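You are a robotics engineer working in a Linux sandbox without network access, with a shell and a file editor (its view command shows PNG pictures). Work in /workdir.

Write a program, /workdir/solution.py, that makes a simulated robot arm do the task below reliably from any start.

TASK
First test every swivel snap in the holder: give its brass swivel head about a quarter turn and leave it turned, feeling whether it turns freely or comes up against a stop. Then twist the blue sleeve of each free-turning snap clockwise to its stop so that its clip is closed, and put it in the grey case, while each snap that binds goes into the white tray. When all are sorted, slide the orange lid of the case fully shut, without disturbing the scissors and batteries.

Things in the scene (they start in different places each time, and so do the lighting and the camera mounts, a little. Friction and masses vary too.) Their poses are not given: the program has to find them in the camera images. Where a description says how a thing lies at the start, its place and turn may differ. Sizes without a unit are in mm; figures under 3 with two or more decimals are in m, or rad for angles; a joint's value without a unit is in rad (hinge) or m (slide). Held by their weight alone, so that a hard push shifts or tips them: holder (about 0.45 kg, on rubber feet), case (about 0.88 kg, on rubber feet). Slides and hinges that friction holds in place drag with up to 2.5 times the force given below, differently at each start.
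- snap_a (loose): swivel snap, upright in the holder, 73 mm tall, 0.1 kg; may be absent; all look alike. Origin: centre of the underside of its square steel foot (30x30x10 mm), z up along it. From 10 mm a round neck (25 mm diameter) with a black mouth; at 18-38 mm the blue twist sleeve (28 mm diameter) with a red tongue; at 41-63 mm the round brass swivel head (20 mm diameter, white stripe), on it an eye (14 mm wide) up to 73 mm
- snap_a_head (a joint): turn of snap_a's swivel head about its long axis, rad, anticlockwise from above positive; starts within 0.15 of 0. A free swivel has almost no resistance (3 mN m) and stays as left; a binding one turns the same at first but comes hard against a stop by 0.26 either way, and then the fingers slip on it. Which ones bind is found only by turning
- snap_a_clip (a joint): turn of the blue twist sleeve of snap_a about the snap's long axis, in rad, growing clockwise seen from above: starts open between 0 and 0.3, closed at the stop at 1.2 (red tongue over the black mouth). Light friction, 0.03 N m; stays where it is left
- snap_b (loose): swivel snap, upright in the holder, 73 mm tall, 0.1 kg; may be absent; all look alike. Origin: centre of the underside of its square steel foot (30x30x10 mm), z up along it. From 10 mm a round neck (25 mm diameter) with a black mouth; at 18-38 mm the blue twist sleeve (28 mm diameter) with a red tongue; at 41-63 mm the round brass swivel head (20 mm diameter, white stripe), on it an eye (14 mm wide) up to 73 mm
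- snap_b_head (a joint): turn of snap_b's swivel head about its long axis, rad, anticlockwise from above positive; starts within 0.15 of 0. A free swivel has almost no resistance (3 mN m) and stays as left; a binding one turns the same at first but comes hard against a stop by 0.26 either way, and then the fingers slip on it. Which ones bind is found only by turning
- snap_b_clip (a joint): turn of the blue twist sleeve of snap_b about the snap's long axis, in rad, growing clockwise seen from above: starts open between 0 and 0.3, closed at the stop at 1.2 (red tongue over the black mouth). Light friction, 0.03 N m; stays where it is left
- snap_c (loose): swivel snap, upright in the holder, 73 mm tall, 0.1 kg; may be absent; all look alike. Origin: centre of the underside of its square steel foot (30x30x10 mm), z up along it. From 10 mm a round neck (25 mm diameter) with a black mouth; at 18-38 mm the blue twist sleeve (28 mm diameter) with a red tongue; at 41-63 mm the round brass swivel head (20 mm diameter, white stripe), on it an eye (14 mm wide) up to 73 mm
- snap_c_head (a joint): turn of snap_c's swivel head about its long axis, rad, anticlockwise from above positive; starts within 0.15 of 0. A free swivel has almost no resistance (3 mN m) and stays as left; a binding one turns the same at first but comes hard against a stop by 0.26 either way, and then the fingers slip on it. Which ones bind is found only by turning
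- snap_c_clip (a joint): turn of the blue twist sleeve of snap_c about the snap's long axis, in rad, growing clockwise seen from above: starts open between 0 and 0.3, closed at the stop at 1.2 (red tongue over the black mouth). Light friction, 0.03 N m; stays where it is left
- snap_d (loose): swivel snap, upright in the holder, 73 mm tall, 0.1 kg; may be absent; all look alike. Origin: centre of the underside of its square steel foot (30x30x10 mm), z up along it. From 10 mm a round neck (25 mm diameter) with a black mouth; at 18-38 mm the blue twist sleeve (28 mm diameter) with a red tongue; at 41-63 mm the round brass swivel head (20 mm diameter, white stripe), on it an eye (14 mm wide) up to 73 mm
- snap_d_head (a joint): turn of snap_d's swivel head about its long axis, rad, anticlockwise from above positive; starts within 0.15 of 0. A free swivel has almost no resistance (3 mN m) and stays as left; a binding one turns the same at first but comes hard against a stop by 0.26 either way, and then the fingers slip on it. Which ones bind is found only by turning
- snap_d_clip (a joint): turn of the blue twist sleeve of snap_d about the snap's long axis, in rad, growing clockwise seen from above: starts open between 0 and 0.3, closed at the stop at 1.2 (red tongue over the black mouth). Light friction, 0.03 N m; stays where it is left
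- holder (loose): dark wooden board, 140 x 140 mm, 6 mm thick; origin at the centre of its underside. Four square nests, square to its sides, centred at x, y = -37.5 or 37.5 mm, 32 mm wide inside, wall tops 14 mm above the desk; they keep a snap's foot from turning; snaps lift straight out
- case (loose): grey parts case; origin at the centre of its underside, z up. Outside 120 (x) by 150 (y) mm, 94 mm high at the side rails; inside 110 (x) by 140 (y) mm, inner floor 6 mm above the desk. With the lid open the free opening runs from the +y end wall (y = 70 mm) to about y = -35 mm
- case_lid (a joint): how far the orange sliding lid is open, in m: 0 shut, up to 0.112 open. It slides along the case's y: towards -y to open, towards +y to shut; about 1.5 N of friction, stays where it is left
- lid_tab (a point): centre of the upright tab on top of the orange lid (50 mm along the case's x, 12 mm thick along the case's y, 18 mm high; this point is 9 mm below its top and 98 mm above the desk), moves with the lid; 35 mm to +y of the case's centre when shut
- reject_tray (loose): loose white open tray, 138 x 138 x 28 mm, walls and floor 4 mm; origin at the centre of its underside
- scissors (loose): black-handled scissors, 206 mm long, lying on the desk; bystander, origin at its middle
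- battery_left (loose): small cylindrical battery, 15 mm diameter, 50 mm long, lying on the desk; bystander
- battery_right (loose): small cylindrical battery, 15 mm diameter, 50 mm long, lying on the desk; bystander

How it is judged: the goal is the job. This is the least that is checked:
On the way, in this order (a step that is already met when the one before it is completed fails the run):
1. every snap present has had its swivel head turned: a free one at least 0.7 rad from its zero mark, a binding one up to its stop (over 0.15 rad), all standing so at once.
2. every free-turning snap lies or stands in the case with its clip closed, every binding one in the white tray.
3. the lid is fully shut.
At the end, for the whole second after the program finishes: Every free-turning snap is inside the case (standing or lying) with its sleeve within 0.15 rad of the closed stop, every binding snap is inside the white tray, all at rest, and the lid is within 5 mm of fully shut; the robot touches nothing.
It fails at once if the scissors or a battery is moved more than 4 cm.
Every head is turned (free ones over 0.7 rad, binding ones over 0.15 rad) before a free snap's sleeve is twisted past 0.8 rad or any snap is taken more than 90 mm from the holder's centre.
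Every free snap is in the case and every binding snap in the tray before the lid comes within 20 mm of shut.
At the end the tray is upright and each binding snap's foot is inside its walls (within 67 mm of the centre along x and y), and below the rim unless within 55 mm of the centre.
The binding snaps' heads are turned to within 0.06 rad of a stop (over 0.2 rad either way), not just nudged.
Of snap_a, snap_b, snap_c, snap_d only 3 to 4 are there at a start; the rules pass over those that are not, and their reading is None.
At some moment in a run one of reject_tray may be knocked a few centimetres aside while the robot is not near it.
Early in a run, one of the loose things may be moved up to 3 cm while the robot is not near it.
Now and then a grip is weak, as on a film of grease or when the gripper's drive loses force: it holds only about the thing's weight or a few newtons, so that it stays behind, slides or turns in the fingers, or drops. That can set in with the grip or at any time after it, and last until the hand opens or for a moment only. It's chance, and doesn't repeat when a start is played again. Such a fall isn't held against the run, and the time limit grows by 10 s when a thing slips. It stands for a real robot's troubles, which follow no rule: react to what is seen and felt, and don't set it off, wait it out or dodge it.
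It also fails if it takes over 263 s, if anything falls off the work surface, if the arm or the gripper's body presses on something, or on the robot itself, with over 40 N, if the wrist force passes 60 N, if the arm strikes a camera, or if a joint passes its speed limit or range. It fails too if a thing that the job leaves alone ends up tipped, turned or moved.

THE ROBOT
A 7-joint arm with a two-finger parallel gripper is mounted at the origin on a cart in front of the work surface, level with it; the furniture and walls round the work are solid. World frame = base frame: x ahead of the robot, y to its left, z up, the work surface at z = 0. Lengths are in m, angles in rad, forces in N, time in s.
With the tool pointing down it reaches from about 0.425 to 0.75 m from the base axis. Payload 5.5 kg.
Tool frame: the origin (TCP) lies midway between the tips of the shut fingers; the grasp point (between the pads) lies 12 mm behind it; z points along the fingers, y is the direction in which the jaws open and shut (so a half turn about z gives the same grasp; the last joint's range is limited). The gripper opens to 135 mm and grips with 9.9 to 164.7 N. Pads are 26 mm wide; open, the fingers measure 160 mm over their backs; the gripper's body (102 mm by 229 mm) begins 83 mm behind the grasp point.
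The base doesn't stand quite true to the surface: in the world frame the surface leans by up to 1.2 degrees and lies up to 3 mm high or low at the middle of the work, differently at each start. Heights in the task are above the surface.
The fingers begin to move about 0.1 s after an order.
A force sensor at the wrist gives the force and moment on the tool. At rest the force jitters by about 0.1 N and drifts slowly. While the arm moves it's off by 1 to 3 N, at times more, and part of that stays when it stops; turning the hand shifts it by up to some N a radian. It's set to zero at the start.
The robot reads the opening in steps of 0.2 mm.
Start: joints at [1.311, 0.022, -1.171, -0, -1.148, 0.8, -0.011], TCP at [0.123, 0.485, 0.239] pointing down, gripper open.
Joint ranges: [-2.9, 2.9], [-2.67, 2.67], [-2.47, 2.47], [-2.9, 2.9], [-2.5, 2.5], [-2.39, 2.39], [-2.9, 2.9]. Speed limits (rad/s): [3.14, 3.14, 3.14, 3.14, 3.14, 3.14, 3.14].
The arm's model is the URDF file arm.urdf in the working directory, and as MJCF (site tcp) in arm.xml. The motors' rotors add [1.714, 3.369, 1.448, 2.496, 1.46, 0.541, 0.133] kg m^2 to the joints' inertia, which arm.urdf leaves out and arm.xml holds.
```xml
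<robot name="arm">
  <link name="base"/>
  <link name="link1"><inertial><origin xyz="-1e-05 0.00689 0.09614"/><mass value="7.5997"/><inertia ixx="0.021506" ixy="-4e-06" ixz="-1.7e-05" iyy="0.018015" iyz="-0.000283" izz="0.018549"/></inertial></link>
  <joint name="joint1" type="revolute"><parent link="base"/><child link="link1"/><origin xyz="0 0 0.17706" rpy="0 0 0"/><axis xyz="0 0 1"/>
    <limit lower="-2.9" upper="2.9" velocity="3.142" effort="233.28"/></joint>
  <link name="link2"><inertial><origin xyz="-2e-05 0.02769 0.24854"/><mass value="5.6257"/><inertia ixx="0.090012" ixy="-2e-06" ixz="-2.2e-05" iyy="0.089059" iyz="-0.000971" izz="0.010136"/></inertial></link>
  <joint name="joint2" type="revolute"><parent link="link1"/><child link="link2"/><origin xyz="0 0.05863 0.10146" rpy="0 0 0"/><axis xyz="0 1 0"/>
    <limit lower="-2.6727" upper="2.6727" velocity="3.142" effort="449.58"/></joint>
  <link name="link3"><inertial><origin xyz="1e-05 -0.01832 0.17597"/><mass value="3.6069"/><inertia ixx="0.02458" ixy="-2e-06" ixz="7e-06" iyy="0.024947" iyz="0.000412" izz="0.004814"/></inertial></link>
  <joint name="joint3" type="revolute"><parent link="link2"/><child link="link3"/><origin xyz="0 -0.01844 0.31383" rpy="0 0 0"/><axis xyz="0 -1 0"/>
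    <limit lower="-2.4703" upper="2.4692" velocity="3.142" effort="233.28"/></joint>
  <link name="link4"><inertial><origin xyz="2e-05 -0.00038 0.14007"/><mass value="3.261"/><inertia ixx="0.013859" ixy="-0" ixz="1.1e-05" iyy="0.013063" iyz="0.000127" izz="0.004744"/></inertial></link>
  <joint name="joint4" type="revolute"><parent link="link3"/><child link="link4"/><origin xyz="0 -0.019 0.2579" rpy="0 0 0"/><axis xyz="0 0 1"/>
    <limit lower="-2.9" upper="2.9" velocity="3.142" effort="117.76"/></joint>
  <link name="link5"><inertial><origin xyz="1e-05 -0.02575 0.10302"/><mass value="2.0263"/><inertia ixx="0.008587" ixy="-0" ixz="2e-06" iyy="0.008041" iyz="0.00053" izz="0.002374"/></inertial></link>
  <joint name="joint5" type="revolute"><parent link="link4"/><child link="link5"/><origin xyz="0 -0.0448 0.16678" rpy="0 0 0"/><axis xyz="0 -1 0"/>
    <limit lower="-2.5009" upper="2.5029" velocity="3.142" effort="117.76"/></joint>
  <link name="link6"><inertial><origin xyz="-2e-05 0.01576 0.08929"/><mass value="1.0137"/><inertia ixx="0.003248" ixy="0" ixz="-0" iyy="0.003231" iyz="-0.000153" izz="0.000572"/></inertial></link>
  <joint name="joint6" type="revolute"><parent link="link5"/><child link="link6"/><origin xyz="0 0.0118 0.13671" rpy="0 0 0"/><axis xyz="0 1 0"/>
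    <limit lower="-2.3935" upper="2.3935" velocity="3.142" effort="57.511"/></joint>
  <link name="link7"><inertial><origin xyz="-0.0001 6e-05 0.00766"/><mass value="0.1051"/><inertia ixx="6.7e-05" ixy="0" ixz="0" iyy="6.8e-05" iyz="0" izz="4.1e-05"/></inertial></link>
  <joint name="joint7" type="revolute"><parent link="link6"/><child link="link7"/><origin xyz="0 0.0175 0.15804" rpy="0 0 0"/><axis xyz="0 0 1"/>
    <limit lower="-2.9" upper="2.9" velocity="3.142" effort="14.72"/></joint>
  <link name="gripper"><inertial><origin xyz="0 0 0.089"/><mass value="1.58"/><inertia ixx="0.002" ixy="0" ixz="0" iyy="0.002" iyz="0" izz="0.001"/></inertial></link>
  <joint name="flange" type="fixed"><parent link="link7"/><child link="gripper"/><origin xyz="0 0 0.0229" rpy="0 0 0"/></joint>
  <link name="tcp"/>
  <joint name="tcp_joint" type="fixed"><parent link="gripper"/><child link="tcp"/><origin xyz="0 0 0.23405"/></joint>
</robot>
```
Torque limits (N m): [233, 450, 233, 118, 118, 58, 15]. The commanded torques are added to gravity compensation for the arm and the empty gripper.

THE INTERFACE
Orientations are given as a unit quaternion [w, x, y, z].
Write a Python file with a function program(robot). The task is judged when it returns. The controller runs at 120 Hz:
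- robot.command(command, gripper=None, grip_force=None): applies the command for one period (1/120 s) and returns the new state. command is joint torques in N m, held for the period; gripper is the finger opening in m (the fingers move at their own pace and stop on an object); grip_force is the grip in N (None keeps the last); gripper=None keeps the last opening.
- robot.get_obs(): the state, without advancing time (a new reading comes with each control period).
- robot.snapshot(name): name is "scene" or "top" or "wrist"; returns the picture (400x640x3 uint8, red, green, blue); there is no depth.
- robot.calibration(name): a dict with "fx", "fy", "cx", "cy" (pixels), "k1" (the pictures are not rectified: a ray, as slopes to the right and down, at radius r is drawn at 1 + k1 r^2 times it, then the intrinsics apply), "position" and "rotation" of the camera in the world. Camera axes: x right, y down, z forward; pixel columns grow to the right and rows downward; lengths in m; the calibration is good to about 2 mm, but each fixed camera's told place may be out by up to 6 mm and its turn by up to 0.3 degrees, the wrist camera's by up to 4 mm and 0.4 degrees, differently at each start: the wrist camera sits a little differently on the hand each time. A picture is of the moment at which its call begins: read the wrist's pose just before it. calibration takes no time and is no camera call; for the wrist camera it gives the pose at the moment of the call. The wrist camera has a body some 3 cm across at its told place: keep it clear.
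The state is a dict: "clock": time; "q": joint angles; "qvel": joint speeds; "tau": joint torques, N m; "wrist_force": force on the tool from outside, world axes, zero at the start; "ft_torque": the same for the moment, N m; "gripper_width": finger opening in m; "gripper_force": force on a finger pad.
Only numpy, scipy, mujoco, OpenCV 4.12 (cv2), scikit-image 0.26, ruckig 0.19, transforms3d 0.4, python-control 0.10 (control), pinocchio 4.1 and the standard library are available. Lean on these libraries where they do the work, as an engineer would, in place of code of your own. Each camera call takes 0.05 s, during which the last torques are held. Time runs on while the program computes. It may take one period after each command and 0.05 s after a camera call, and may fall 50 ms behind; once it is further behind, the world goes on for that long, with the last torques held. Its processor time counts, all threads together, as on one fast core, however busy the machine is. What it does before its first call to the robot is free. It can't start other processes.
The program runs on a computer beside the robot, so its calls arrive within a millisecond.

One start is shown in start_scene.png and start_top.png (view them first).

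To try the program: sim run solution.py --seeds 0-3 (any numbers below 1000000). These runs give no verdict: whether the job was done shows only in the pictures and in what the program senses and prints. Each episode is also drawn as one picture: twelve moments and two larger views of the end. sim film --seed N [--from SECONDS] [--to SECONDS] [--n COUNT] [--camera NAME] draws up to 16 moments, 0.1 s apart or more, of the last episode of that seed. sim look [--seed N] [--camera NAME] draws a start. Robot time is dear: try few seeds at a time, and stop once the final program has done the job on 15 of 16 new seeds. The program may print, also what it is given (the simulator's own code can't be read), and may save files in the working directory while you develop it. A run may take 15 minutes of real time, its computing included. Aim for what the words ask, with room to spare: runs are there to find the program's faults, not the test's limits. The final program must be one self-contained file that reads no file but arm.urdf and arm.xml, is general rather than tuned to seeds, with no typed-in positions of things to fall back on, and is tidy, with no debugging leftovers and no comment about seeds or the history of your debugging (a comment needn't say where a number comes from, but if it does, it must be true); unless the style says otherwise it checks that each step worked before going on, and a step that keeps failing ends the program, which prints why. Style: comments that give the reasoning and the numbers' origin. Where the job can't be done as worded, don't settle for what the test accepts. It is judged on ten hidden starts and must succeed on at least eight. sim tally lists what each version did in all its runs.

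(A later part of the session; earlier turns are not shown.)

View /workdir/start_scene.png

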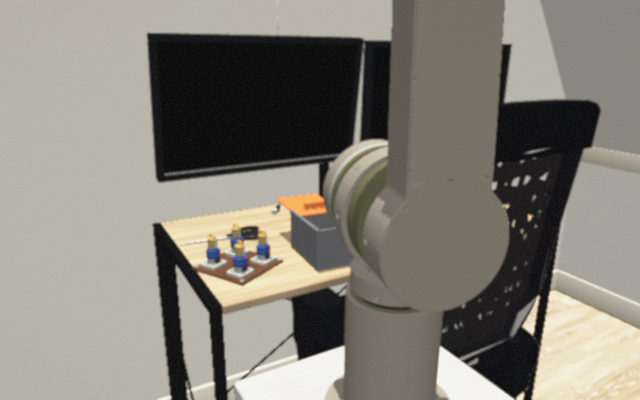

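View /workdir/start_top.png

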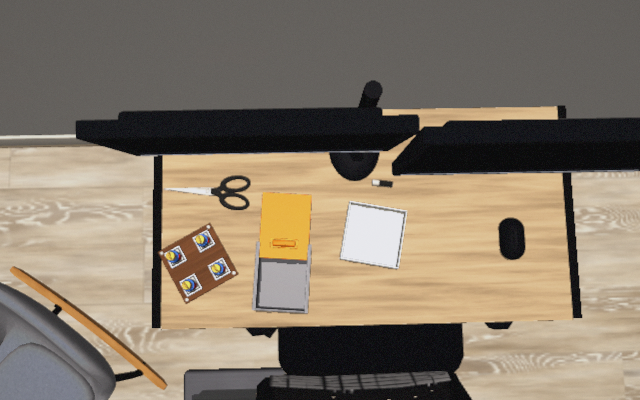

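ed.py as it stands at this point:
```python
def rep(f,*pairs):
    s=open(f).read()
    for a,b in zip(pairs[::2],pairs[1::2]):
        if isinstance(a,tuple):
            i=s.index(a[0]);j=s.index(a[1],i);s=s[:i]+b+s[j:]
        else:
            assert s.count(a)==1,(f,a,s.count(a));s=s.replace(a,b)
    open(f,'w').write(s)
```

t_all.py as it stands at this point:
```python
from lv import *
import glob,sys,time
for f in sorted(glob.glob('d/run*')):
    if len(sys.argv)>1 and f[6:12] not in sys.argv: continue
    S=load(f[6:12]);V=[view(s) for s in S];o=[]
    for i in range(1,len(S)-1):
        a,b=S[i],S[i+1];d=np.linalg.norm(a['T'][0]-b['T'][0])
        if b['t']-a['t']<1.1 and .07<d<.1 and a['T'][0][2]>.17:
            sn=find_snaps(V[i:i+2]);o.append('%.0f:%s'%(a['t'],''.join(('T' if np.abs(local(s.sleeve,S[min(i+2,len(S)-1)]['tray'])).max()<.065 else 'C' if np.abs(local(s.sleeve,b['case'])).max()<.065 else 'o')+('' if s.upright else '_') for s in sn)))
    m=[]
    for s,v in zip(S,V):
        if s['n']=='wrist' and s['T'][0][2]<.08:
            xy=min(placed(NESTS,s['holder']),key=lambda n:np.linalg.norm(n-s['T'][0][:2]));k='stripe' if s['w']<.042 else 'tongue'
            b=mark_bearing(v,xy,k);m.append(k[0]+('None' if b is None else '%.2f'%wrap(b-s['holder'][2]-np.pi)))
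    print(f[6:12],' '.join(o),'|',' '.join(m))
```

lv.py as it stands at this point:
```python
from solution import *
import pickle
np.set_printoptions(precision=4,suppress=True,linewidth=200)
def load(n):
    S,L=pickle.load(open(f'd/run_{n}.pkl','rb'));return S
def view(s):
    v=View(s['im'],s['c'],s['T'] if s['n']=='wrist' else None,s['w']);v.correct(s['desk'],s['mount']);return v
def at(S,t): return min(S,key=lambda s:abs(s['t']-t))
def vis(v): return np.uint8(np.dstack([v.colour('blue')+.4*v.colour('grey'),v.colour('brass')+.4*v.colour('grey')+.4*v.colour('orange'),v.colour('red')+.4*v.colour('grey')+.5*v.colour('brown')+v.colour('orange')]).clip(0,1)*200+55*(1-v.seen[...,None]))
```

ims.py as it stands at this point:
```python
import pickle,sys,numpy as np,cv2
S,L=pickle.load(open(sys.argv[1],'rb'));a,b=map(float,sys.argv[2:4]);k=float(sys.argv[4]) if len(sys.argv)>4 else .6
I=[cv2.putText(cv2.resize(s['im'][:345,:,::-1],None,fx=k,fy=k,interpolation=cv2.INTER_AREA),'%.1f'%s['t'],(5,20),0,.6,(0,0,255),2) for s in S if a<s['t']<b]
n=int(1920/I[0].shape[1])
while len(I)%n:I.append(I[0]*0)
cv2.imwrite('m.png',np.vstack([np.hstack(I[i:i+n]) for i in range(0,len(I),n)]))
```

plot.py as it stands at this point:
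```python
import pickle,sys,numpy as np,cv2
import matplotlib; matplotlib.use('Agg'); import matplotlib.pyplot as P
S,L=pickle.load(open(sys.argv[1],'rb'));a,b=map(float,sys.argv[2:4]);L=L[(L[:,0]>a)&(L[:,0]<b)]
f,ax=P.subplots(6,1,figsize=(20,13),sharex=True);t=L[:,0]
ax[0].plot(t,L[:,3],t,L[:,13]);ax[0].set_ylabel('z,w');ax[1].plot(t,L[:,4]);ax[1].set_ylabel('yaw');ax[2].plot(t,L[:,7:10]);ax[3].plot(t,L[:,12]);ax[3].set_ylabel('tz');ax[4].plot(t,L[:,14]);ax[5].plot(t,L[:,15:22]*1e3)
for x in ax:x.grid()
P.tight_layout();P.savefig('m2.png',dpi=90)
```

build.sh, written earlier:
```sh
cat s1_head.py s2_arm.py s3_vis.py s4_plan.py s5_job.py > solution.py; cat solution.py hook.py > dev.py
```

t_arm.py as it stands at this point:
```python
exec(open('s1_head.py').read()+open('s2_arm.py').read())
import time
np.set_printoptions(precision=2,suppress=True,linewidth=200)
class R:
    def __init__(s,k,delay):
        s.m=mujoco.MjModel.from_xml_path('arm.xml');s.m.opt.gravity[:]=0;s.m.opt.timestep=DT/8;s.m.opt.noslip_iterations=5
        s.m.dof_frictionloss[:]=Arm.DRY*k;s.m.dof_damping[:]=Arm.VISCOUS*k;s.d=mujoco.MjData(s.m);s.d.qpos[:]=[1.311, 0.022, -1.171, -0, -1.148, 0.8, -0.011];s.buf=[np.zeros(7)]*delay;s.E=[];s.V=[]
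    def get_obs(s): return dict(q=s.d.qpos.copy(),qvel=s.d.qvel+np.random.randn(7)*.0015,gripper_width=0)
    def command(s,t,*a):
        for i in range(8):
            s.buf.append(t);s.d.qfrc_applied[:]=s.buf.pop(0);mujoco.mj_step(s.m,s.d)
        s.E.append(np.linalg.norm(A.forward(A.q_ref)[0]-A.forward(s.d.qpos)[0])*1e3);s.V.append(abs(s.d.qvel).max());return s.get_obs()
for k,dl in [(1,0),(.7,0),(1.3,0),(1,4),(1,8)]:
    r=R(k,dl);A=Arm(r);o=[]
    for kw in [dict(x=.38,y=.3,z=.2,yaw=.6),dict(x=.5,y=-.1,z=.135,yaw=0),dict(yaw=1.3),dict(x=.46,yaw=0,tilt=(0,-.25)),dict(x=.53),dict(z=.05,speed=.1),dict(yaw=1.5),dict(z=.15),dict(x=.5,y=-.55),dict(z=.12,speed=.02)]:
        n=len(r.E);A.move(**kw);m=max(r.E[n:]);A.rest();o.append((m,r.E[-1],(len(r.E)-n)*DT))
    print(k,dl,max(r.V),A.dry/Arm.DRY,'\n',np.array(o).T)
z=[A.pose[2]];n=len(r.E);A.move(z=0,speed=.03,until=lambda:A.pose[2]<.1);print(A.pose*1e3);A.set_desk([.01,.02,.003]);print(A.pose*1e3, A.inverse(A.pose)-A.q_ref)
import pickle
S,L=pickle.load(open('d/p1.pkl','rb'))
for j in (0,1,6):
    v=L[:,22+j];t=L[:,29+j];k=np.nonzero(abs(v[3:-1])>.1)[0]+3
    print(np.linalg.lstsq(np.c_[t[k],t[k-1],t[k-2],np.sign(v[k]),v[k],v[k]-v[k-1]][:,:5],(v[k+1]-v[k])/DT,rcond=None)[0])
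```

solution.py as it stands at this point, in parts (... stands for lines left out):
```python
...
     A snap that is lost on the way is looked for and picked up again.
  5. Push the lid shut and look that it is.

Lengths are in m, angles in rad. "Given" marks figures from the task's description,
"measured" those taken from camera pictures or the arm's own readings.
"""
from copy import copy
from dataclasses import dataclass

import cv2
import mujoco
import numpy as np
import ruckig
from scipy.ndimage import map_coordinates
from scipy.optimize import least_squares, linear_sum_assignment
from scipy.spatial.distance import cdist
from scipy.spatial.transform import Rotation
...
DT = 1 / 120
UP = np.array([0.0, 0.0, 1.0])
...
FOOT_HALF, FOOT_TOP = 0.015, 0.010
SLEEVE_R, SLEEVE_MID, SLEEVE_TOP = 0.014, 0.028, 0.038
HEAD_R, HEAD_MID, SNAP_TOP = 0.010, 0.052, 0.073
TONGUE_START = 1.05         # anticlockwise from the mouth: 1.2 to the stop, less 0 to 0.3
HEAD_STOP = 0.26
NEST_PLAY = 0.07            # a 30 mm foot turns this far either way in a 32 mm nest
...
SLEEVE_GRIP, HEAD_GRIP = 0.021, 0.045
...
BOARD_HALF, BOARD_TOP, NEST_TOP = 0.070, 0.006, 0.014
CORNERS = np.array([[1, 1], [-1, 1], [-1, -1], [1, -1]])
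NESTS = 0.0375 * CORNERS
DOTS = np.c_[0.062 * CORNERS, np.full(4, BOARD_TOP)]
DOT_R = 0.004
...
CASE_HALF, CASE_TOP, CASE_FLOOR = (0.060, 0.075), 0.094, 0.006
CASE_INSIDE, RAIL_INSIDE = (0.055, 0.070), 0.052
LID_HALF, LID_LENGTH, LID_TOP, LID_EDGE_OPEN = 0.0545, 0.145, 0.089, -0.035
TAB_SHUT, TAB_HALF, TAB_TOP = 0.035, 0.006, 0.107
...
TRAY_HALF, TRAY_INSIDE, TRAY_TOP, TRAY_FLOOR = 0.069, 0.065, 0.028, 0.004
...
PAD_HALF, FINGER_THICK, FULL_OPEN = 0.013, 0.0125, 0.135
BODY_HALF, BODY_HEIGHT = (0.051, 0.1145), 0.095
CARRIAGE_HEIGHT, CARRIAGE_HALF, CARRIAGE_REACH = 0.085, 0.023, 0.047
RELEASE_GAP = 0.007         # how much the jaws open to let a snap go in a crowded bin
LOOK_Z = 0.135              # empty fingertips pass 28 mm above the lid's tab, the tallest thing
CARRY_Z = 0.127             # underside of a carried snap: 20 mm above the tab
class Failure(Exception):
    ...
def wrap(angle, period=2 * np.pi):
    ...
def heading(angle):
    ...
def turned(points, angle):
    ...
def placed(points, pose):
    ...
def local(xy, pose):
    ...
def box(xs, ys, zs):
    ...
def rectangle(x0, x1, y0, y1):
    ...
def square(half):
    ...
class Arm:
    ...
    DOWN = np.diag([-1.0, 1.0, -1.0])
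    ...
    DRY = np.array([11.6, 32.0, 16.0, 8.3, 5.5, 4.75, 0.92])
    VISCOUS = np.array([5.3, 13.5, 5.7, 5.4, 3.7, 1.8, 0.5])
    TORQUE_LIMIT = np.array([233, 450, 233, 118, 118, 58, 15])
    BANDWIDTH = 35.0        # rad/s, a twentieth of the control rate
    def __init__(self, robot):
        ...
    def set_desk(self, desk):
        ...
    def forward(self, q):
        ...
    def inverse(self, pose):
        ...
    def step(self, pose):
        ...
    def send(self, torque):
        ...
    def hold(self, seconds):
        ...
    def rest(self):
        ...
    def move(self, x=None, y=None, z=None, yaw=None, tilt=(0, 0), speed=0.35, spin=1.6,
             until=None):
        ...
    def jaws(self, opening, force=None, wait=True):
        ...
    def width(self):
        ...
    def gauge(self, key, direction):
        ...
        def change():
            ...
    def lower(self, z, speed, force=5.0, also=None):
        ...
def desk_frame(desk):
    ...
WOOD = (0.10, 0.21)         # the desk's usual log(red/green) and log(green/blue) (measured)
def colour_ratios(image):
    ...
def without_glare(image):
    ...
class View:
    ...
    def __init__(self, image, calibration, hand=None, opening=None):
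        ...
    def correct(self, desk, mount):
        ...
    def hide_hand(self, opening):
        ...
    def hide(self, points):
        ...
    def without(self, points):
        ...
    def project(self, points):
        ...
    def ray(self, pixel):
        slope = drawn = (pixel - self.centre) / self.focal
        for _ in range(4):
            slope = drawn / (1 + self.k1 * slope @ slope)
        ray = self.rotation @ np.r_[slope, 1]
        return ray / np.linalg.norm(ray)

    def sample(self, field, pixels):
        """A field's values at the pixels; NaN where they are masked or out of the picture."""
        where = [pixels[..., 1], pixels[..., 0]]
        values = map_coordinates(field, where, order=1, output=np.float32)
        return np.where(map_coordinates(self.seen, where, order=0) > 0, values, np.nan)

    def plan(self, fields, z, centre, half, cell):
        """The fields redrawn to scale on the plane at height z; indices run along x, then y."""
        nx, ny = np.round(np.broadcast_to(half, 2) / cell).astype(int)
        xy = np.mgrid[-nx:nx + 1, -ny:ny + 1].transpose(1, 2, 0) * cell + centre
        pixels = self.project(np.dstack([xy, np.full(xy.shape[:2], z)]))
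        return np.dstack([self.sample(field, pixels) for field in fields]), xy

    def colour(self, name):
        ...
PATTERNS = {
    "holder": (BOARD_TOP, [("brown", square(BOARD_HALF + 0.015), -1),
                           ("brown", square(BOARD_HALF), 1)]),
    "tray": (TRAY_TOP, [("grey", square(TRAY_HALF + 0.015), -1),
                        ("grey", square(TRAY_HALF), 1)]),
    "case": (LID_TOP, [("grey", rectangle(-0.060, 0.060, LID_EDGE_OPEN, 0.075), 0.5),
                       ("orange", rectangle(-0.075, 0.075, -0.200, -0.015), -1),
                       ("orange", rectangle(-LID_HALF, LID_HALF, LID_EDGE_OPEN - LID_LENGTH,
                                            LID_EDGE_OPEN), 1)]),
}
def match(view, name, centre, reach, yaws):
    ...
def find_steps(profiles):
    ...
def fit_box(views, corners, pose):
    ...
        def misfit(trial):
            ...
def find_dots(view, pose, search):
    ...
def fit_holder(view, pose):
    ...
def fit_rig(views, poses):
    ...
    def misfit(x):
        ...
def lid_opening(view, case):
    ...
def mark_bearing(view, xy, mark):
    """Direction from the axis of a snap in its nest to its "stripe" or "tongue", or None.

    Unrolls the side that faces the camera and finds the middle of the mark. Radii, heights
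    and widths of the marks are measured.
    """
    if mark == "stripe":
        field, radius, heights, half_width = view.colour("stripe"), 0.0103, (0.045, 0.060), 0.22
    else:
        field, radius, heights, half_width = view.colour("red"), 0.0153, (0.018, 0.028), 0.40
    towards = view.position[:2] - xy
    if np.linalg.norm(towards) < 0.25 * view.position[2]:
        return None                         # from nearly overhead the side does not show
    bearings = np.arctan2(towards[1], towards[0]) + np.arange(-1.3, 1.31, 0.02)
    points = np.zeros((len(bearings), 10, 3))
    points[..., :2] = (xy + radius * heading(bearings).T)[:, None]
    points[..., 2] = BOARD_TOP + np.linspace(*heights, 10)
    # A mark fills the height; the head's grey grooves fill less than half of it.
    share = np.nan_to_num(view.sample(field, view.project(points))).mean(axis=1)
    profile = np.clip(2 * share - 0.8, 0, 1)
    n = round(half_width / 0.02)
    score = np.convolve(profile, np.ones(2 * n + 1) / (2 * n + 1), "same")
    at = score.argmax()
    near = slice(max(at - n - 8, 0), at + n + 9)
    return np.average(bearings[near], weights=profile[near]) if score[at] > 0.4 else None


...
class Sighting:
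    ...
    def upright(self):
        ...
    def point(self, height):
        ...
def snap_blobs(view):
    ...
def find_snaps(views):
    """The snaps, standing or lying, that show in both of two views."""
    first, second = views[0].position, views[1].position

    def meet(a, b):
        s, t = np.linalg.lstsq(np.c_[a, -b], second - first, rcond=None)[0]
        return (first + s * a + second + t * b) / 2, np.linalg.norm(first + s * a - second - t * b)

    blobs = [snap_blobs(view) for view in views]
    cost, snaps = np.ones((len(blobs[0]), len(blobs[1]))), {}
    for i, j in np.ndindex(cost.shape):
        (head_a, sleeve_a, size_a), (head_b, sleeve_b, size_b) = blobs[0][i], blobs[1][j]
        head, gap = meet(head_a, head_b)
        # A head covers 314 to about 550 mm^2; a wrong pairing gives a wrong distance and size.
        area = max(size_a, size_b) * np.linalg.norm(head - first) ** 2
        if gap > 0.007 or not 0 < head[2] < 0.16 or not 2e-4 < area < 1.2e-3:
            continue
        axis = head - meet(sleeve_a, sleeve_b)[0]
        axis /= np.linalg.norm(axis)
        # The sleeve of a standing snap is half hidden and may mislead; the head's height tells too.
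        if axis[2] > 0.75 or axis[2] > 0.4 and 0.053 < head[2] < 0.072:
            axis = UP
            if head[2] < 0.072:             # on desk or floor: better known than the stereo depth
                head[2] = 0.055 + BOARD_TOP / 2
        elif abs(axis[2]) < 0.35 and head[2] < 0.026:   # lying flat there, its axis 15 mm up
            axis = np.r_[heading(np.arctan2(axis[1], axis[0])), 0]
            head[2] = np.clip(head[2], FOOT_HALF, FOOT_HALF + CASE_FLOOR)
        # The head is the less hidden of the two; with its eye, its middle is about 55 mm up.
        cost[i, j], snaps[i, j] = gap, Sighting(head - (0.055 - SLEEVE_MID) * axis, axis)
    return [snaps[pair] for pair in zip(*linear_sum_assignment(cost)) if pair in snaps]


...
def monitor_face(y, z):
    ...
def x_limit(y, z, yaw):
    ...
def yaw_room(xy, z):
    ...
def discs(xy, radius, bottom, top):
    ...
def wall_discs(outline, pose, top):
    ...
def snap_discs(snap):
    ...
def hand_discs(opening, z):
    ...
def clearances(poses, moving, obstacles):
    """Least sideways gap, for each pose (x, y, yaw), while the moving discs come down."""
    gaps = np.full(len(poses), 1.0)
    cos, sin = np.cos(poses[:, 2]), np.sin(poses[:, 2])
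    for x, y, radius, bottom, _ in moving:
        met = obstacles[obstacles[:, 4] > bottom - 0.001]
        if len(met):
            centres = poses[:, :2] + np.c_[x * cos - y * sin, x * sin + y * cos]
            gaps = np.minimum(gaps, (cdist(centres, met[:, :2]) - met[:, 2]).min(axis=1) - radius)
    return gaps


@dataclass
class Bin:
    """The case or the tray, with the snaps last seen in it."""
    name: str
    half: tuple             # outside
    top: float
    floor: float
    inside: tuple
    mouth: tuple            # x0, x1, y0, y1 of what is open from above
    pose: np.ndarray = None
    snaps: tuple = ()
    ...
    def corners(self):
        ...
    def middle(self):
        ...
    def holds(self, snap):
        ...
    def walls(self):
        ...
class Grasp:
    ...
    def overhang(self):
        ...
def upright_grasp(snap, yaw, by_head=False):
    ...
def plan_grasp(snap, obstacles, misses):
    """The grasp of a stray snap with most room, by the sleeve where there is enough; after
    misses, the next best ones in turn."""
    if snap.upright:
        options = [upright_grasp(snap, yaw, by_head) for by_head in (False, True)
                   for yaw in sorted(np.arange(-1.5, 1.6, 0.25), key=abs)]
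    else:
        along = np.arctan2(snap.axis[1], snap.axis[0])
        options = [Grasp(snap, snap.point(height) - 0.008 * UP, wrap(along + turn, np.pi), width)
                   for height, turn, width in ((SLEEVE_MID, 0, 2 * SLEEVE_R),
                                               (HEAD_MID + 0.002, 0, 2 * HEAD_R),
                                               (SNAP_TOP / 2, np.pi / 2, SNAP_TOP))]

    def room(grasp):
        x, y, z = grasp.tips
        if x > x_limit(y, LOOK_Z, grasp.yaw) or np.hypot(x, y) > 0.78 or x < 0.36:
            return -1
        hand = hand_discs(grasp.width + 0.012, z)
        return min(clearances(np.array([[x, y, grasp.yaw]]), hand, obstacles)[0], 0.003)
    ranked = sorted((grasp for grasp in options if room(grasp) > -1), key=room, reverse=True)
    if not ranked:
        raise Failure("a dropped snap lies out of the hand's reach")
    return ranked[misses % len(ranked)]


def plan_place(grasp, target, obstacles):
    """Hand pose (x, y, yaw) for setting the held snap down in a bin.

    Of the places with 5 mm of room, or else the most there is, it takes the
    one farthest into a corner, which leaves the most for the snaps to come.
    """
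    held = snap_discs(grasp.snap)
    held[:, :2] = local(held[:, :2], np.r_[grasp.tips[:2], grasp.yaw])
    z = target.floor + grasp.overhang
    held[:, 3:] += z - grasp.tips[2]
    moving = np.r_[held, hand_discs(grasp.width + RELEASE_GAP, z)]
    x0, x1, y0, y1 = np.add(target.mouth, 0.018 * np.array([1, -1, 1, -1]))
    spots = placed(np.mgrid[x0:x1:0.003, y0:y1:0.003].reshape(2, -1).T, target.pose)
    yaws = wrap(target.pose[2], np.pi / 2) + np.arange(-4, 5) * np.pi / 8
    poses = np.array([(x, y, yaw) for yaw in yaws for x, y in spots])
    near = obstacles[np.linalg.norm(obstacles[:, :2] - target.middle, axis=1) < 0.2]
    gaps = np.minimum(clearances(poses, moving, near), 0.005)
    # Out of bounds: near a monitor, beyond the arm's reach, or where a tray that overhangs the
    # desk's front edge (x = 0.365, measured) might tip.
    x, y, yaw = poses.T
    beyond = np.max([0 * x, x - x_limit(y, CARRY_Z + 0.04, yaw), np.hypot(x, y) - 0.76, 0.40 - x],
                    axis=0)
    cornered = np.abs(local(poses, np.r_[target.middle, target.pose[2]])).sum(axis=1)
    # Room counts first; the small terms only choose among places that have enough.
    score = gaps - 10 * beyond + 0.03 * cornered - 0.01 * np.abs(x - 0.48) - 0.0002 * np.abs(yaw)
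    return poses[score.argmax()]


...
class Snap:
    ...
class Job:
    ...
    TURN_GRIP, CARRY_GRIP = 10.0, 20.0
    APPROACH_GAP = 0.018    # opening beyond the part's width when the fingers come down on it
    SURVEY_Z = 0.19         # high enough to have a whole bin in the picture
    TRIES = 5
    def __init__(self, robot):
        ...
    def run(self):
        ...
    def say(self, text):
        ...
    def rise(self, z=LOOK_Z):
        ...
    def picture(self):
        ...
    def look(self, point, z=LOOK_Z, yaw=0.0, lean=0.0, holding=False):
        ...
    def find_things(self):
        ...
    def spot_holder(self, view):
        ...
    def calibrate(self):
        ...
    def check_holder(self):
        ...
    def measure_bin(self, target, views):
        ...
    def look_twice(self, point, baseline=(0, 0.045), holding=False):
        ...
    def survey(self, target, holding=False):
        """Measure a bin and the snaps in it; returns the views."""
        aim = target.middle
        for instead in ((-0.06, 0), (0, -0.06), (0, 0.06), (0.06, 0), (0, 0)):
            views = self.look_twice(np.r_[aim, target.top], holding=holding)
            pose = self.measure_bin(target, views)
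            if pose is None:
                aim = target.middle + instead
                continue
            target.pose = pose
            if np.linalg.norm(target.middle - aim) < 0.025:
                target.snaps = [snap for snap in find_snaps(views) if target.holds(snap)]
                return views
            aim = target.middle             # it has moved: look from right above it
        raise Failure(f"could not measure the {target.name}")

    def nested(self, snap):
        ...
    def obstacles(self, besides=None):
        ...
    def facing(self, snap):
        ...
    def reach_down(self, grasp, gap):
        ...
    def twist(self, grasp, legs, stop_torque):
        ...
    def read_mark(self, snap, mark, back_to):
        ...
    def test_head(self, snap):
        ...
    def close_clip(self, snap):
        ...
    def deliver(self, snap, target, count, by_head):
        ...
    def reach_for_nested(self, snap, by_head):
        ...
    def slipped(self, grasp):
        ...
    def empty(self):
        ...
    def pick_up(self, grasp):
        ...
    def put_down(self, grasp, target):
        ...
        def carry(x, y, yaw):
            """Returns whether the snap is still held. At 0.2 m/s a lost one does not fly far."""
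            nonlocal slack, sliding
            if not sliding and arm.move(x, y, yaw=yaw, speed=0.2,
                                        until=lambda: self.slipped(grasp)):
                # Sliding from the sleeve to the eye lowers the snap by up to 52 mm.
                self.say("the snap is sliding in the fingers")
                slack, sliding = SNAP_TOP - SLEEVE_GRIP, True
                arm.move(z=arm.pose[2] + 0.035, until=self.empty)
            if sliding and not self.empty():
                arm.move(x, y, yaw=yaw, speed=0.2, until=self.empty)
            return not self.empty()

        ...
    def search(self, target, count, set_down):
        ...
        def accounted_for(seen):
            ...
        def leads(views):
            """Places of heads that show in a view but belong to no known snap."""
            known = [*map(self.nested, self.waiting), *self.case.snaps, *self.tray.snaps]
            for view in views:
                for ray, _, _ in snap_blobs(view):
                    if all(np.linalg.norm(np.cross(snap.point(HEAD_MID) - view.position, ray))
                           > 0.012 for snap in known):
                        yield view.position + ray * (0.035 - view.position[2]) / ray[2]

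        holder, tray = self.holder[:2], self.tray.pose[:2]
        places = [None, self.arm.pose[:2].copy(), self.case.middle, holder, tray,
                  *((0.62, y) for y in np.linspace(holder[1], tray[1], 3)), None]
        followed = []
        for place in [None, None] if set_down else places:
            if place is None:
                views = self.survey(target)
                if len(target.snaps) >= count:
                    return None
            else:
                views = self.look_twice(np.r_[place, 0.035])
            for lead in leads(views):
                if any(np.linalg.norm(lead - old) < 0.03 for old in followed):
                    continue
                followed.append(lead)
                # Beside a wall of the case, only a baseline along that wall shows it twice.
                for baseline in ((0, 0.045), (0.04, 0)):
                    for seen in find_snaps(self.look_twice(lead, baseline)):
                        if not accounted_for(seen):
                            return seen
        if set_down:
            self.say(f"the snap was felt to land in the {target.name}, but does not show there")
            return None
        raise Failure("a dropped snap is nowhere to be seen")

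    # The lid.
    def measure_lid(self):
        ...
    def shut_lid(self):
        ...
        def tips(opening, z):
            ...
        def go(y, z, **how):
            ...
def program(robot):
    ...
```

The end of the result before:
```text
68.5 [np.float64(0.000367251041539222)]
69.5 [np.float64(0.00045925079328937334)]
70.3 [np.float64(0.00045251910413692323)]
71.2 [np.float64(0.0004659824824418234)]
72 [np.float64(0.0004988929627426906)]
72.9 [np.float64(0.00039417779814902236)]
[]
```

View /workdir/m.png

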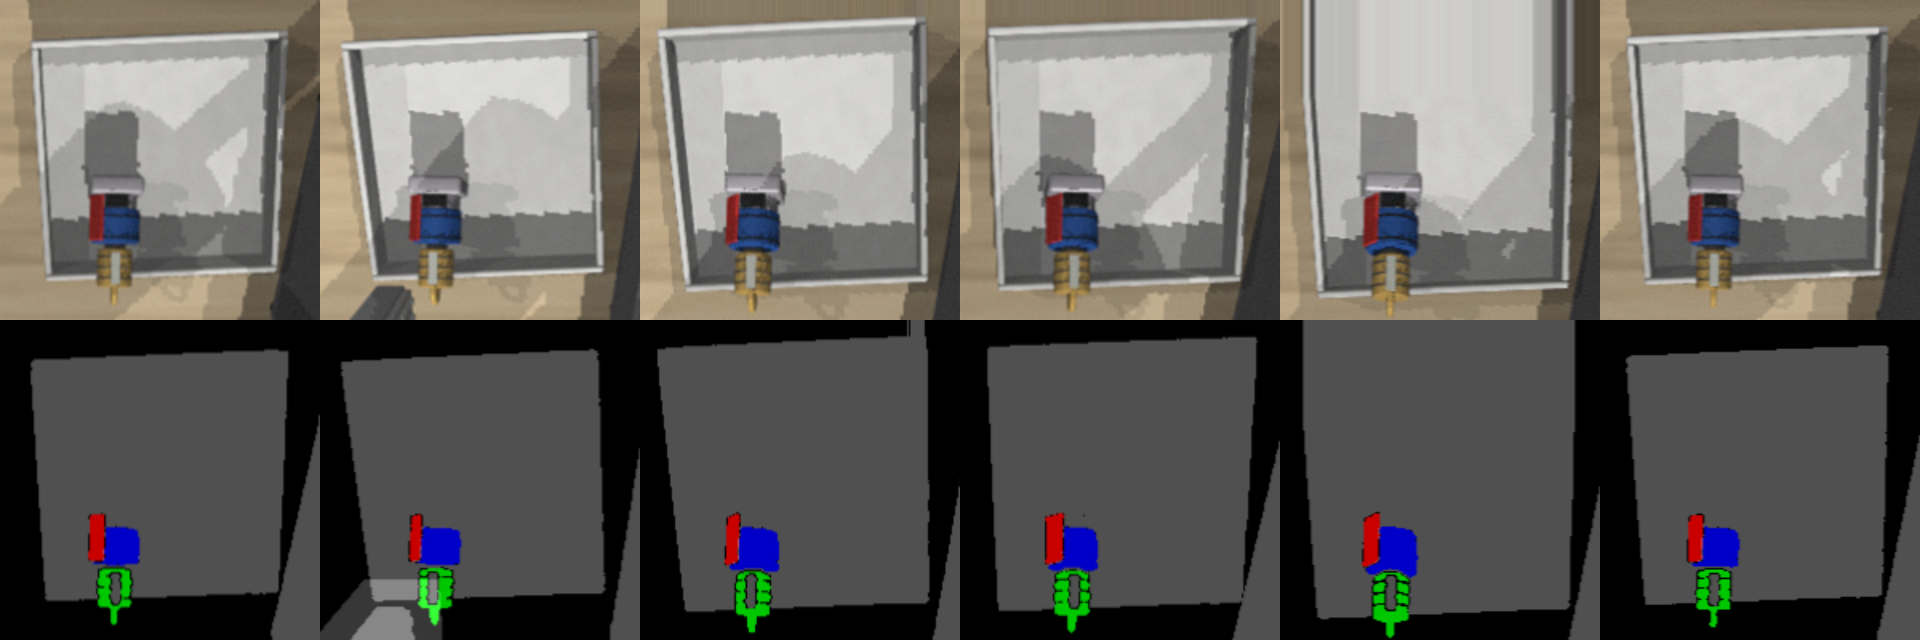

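```bash
cd /workdir; python3 - <<'E'
from ed import rep
rep('s3_vis.py',
("        axis = head - meet(sleeve_a","    return [snaps[pair]"),'''        sleeve = meet(sleeve_a, sleeve_b)[0]
        axis = (head - sleeve) / np.linalg.norm(head - sleeve)
        # The stereo depth of a half hidden part can be out by 15 mm. A snap on the desk or on a
        # bin's floor (0 to 6 mm up) is better placed by the height it must have there.
        if axis[2] > 0.75 or axis[2] > 0.4 and 0.053 < head[2] < 0.072:
            axis = UP
            if head[2] < 0.072:
                head[2] = head_height + CASE_FLOOR / 2
        elif abs(axis[2]) < 0.6 and min(head[2], sleeve[2]) < 0.026:
            view, (*rays, _) = max((views[0], blobs[0][i]), (views[1], blobs[1][j]),
                                   key=lambda seen: seen[1][2])
            head, sleeve = (view.at_height(ray, FOOT_HALF + CASE_FLOOR / 2) for ray in rays)
            axis = (head - sleeve) / np.linalg.norm(head - sleeve)
        cost[i, j], snaps[i, j] = gap, Sighting(head - (head_height - SLEEVE_MID) * axis, axis)
''',
"    first, second = views[0].position, views[1].position\n","    first, second = views[0].position, views[1].position\n    head_height = 0.055                     # of the middle of head and eye together\n",
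"    def sample(self",'''    def at_height(self, ray, z):
        return self.position + ray * (z - self.position[2]) / ray[2]

    def sample(self''')
rep('s4_plan.py',
"    held[:, 3:] += z - grasp.tips[2]\n","    held[:, 3:] += z - grasp.tips[2]\n    held[:, 3] = np.minimum(held[:, 3], target.top - 0.002)     # no part may overhang a wall\n",
("    ranked = sorted(","    return ranked"),'''    # The discs err on the safe side by some millimetres, so a slight overlap is worth a try.
    ranked = sorted((grasp for grasp in options if room(grasp) > -0.006), key=room, reverse=True)
    if not ranked:
        raise Failure("a dropped snap lies where the fingers cannot get at it")
''')
rep('s5_job.py',
"yield view.position + ray * (0.035 - view.position[2]) / ray[2]","yield view.at_height(ray, 0.035)",
'''                        if not accounted_for(seen):
                            return seen
''','''                        if not accounted_for(seen):
                            return seen
                        if target.holds(seen) and all(np.linalg.norm(seen.sleeve - old.sleeve)
                                                      > 0.022 for old in target.snaps):
                            target.snaps.append(seen)       # it was hidden in the survey
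                    if len(target.snaps) >= count:
                        return None
''',
"            views = self.look_twice(np.r_[aim, target.top], holding=holding)","            # Aiming 2 cm long keeps the bin's far side clear of the fingers.\n            views = self.look_twice(np.r_[aim + (0.02, 0), target.top], holding=holding)",
"self.say(\"the snap is sliding in the fingers\")","self.say(\"the snap has slid or fallen from the fingers\")")
rep('s4_plan.py',"    snaps: tuple = ()","    snaps: list = field(default_factory=list)")
rep('s1_head.py',"import dataclass","import dataclass, field")
s=open('s3_vis.py').read()
s=s.replace("def sample(self, field, pixels)","def sample(self, layer, pixels)").replace("A field's values","A layer's values").replace("map_coordinates(field,","map_coordinates(layer,").replace("def plan(self, fields,","def plan(self, layers,").replace("The fields redrawn","The layers redrawn").replace("self.sample(field, pixels) for field in fields","self.sample(layer, pixels) for layer in layers").replace("        field, radius","        mask, radius").replace("view.sample(field,","view.sample(mask,")
open('s3_vis.py','w').write(s)
E
sh build.sh; grep -n "field" solution.py; python3 t_all.py 022692 192566 022366; python3 - <<'E'
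from lv import *
for n,p in (('022692',(54.9,55.9)),('192566',(55.7,56.6)),('022692',(70.3,71.2))):
    S=load(n);print(find_snaps([view(at(S,t)) for t in p]))
E
(cat dev.py drop.py; echo 'PLAN={1:.2,4:.25}') > dv1.py; time sim run dv1.py --seeds 25,9,14,22
```

```text
16:from dataclasses import dataclass, field
762:    snaps: list = field(default_factory=list)
022366 32: 42:C_ 44:C_ 52: 53: 63:T_ 65:T_ 78:T_ 79:T_o_ 80:T_o_ 81:oo 82:o 83:T_o_ 84:T_o_ 85:oo 86:oo 87:o 88:oo 100:T_C 116:T_CC | s1.70 s0.31 s1.61 t-0.07 t-0.06
022692 38:oo 41: 51: 53:oo 55:oC_ 69: 70:T_ 72:T_ 74:T_ 76:ooT_ 78:oo 80: 83: 86:T_ 87:T_ 89: | s1.73 s0.33 s1.70 s0.34
192566 39:o 42: 43: 53: 56:oC_oo 60: 62:oC_oo 67: 69:oC_oo 74: 77:oC_oo 82: 85:oC_oo 89: 91:oC_oo 96: 99:oC_oo 104: 107:oC_oo | s1.55 s0.32 s0.33 s1.57
[Sighting(sleeve=array([ 0.4962, -0.1788,  0.031 ]), axis=array([0., 0., 1.])), Sighting(sleeve=array([ 0.4973, -0.3567,  0.018 ]), axis=array([ 0.6823, -0.7311,  0.    ]))]
[Sighting(sleeve=array([ 0.4726, -0.1049,  0.031 ]), axis=array([0., 0., 1.])), Sighting(sleeve=array([ 0.5414, -0.2245,  0.018 ]), axis=array([0.0871, 0.9962, 0.    ])), Sighting(sleeve=array([ 0.5417, -0.0225,  0.031 ]), axis=array([0., 0., 1.])), Sighting(sleeve=array([ 0.5468, -0.0996,  0.031 ]), axis=array([0., 0., 1.]))]
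[Sighting(sleeve=array([ 0.4894, -0.5072,  0.028 ]), axis=array([0.9688, 0.0282, 0.2461]))]
seed 25: ran (137.32 s, 1.12 s of it while the program computed)
  peaks (forces smoothed over 0.04 s; joint_speed as a share of its limit): {'wrist_N': 9.95, 'joint_speed': 0.62}
  printed:
       7.6 s  snaps in nests [0, 1, 2, 3]
      15.2 s  snap 0: no stop felt, stripe at 1.72 rad
      21.8 s  snap 1: a stop felt, stripe at 0.33 rad
      30.1 s  snap 2: no stop felt, stripe at 1.70 rad
      36.8 s  snap 3: a stop felt, stripe at 0.34 rad
       FORCED DROP 49.1 [ 0.434  -0.1814  0.148 ]
      49.6 s  the snap has slid or fallen from the fingers
      54.0 s  snap 1 is astray
       stray Sighting(sleeve=array([ 0.4445, -0.2331,  0.031 ]), axis=array([0., 0., 1.])) [ 0.4445 -0.2331  0.024 ] 0.75 0.028
      66.7 s  snap 1 is in the tray
      81.1 s  snap 3 is in the tray
      89.5 s  snap 0: a stop felt, tongue at -0.05 rad
       FORCED DROP 91.5167 [ 0.497  -0.1629  0.148 ]
      92.1 s  the snap has slid or fallen from the fingers
      96.1 s  snap 0 is astray
       stray Sighting(sleeve=array([ 0.5263, -0.2352,  0.018 ]), axis=array([0.3457, 0.9383, 0.    ])) [ 0.5263 -0.2352  0.01  ] 1.2177616721126863 0.028
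     109.6 s  snap 0 is in the case
     117.9 s  snap 2: a stop felt, tongue at -0.07 rad
     127.2 s  snap 2 is in the case
     128.1 s  the lid is 105.8 mm open
     135.9 s  the lid is 1.0 mm open
     135.9 s  done
    holder [ 0.4579 -0.1418  0.0041] case [ 0.4949 -0.3342  1.444 ] tray [ 0.4539 -0.4804  0.0411] desk [-0.0068  0.0128  0.009 ] mount [ 0.0011  0.0023 -0.0005 -0.0009  0.0028  0.0014] fr [1.05 1.06 1.07 1.04 1.12 1.04 1.05]
    d/run_022692.pkl
seed 9: ran (109.97 s, 1.22 s of it while the program computed)
  peaks (forces smoothed over 0.04 s; joint_speed as a share of its limit): {'wrist_N': 26.05, 'joint_speed': 0.6}
  printed:
       7.7 s  snaps in nests [0, 1, 2, 3]
      15.5 s  snap 0: no stop felt, stripe at 1.69 rad
      22.2 s  snap 1: a stop felt, stripe at 0.34 rad
      28.3 s  snap 2: a stop felt, stripe at 0.34 rad
      36.7 s  snap 3: no stop felt, stripe at 1.52 rad
       FORCED DROP 49.575 [ 0.4884 -0.0922  0.148 ]
      50.1 s  the snap has slid or fallen from the fingers
      58.4 s  snap 1 is astray
       stray Sighting(sleeve=array([ 0.483 , -0.1313,  0.031 ]), axis=array([0., 0., 1.])) [ 0.483  -0.1313  0.024 ] 0.0 0.028
      71.1 s  snap 1 is in the tray
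      87.4 s  snap 2 is in the tray
      95.9 s  snap 0: a stop felt, tongue at -0.04 rad
       FORCED DROP 97.9083 [ 0.531  -0.0707  0.148 ]
      98.5 s  the snap has slid or fallen from the fingers
     102.3 s  snap 0 is astray
       stray Sighting(sleeve=array([ 0.4956, -0.1493,  0.018 ]), axis=array([-0.5735, -0.8192,  0.    ])) [ 0.4907 -0.1562  0.01  ] -0.610726604764134 0.073
     104.2 s  the fingers met something on the way down
     108.6 s  snap 0 is astray
     108.6 s  giving up: a dropped snap lies where the fingers cannot get at it
    holder [ 0.5094 -0.0418 -0.1583] case [ 0.5045 -0.25    1.5895] tray [ 0.4647 -0.4989  0.6193] desk [-0.0052  0.0137  0.0074] mount [-0.0008 -0.0018  0.0006 -0.0016 -0.0003 -0.001 ] fr [1.06 1.05 1.05 1.02 1.05 1.05 1.05]
    d/run_985362.pkl
seed 14: ran (141.9 s, 1.07 s of it while the program computed)
  peaks (forces smoothed over 0.04 s; joint_speed as a share of its limit): {'wrist_N': 8.77, 'joint_speed': 0.59}
  printed:
       7.4 s  snaps in nests [0, 1, 2, 3]
      13.2 s  snap 0: a stop felt, stripe at 0.34 rad
      21.7 s  snap 1: no stop felt, stripe at 1.57 rad
      28.2 s  snap 2: a stop felt, stripe at 0.35 rad
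      36.8 s  snap 3: no stop felt, stripe at 1.55 rad
       FORCED DROP 51.2833 [ 0.5801 -0.1116  0.148 ]
      51.8 s  the snap has slid or fallen from the fingers
      58.5 s  snap 0 is astray
       stray Sighting(sleeve=array([ 0.5638, -0.1579,  0.031 ]), axis=array([0., 0., 1.])) [ 0.5638 -0.1579  0.024 ] 0.0 0.028
      71.5 s  snap 0 is in the tray
      88.0 s  snap 2 is in the tray
      97.1 s  snap 1: a stop felt, tongue at -0.04 rad
       FORCED DROP 99.175 [ 0.5124 -0.0582  0.148 ]
      99.7 s  the snap has slid or fallen from the fingers
     103.9 s  snap 1 is astray
       stray Sighting(sleeve=array([ 0.5032, -0.1077,  0.031 ]), axis=array([0., 0., 1.])) [ 0.5032 -0.1077  0.024 ] 0.0 0.028
     115.3 s  snap 1 is in the case
     122.9 s  snap 3: a stop felt, tongue at -0.04 rad
     131.7 s  snap 3 is in the case
     132.6 s  the lid is 106.9 mm open
     140.5 s  the lid is 0.3 mm open
     140.5 s  done
    holder [ 0.5506 -0.0249 -0.2945] case [ 0.4644 -0.2992  1.4655] tray [ 0.4846 -0.5569 -0.7679] desk [-0.0074 -0.0076 -0.0053] mount [ 0.0011 -0.0015  0.0001 -0.0006  0.003   0.0021] fr [1.05 1.04 1.08 1.04 1.31 1.02 1.04]
    d/run_021818.pkl
seed 22: ran (141.19 s, 1.26 s of it while the program computed)
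  peaks (forces smoothed over 0.04 s; joint_speed as a share of its limit): {'wrist_N': 11.12, 'joint_speed': 0.61}
  printed:
       7.4 s  snaps in nests [0, 1, 2, 3]
      12.8 s  snap 0: a stop felt, stripe at 0.35 rad
      18.6 s  snap 1: a stop felt, stripe at 0.32 rad
      26.9 s  snap 2: no stop felt, stripe at 1.61 rad
      35.9 s  snap 3: no stop felt, stripe at 1.72 rad
       FORCED DROP 49.675 [ 0.5344 -0.0616  0.148 ]
      50.2 s  the snap has slid or fallen from the fingers
      56.8 s  snap 0 is astray
       stray Sighting(sleeve=array([ 0.5339, -0.1191,  0.031 ]), axis=array([0., 0., 1.])) [ 0.5339 -0.1191  0.024 ] 0.0 0.028
      70.0 s  snap 0 is in the tray
      87.2 s  snap 1 is in the tray
      96.0 s  snap 2: a stop felt, tongue at -0.06 rad
       FORCED DROP 97.95 [ 0.4921 -0.1015  0.148 ]
      98.5 s  the snap has slid or fallen from the fingers
     102.4 s  snap 2 is astray
       stray Sighting(sleeve=array([ 0.4757, -0.1422,  0.031 ]), axis=array([0., 0., 1.])) [ 0.4757 -0.1422  0.024 ] -1.0 0.028
     113.9 s  snap 2 is in the case
     122.1 s  snap 3: a stop felt, tongue at -0.03 rad
     131.0 s  snap 3 is in the case
     131.8 s  the lid is 107.6 mm open
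     139.8 s  the lid is 0.6 mm open
     139.8 s  done
    holder [ 0.521  -0.0057  0.3981] case [ 0.4543 -0.2364  1.6635] tray [ 0.4793 -0.4765  0.5108] desk [-0.0077  0.0114  0.0051] mount [-0.0001 -0.0003 -0.0018  0.0016 -0.0012 -0.0005] fr [1.06 1.03 1.07 1.04 1.28 1.03 1.06]
    d/run_077269.pkl
seed 9 drawn, picture: /workdir/pics/film_21_9.png
seed 14 drawn, picture: /workdir/pics/film_21_14.png
seed 22 drawn, picture: /workdir/pics/film_21_22.png
seed 25 drawn, picture: /workdir/pics/film_21_25.png
4 run

real	11m23.988s
user	0m0.058s
sys	0m0.024s
```

```bash
cd /workdir; python3 ims.py d/run_985362.pkl 101 110 1; python3 plot.py d/run_985362.pkl 102 106;python3 - <<'E'
import pickle,numpy as np
L=pickle.load(open('d/run_985362.pkl','rb'))[1];k=L[:,9].argmax();print(L[k-5:k+8,[0,3,7,8,9]].round(4))
E
```

View /workdir/m.png

```text
[[ 1.041750e+02  9.370000e-02 -2.738400e+00 -1.725700e+00  2.954000e-01]
 [ 1.041833e+02  9.320000e-02 -2.330000e+00 -1.713900e+00  2.620000e-02]
 [ 1.041917e+02  9.270000e-02 -2.269000e+00 -1.358300e+00 -4.369000e-01]
 [ 1.042000e+02  9.220000e-02 -1.644400e+00 -1.088100e+00  2.895200e+00]
 [ 1.042083e+02  9.170000e-02 -3.529400e+00  3.136700e+00  3.166280e+01]
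 [ 1.042167e+02  9.130000e-02 -5.294300e+00  5.141200e+00  3.876920e+01]
 [ 1.042250e+02  9.110000e-02 -6.472700e+00  4.984600e+00  2.845830e+01]
 [ 1.042333e+02  9.110000e-02 -6.335900e+00  4.685100e+00  2.603080e+01]
 [ 1.042417e+02  9.110000e-02 -6.396100e+00  4.975000e+00  2.707420e+01]
 [ 1.042500e+02  9.110000e-02 -6.542600e+00  5.177500e+00  2.973170e+01]
 [ 1.042583e+02  9.120000e-02 -6.227000e+00  5.370700e+00  3.076700e+01]
 [ 1.042667e+02  9.120000e-02 -5.377900e+00  5.119700e+00  2.949920e+01]
 [ 1.042750e+02  9.130000e-02 -4.013900e+00  3.877300e+00  2.236600e+01]]
```

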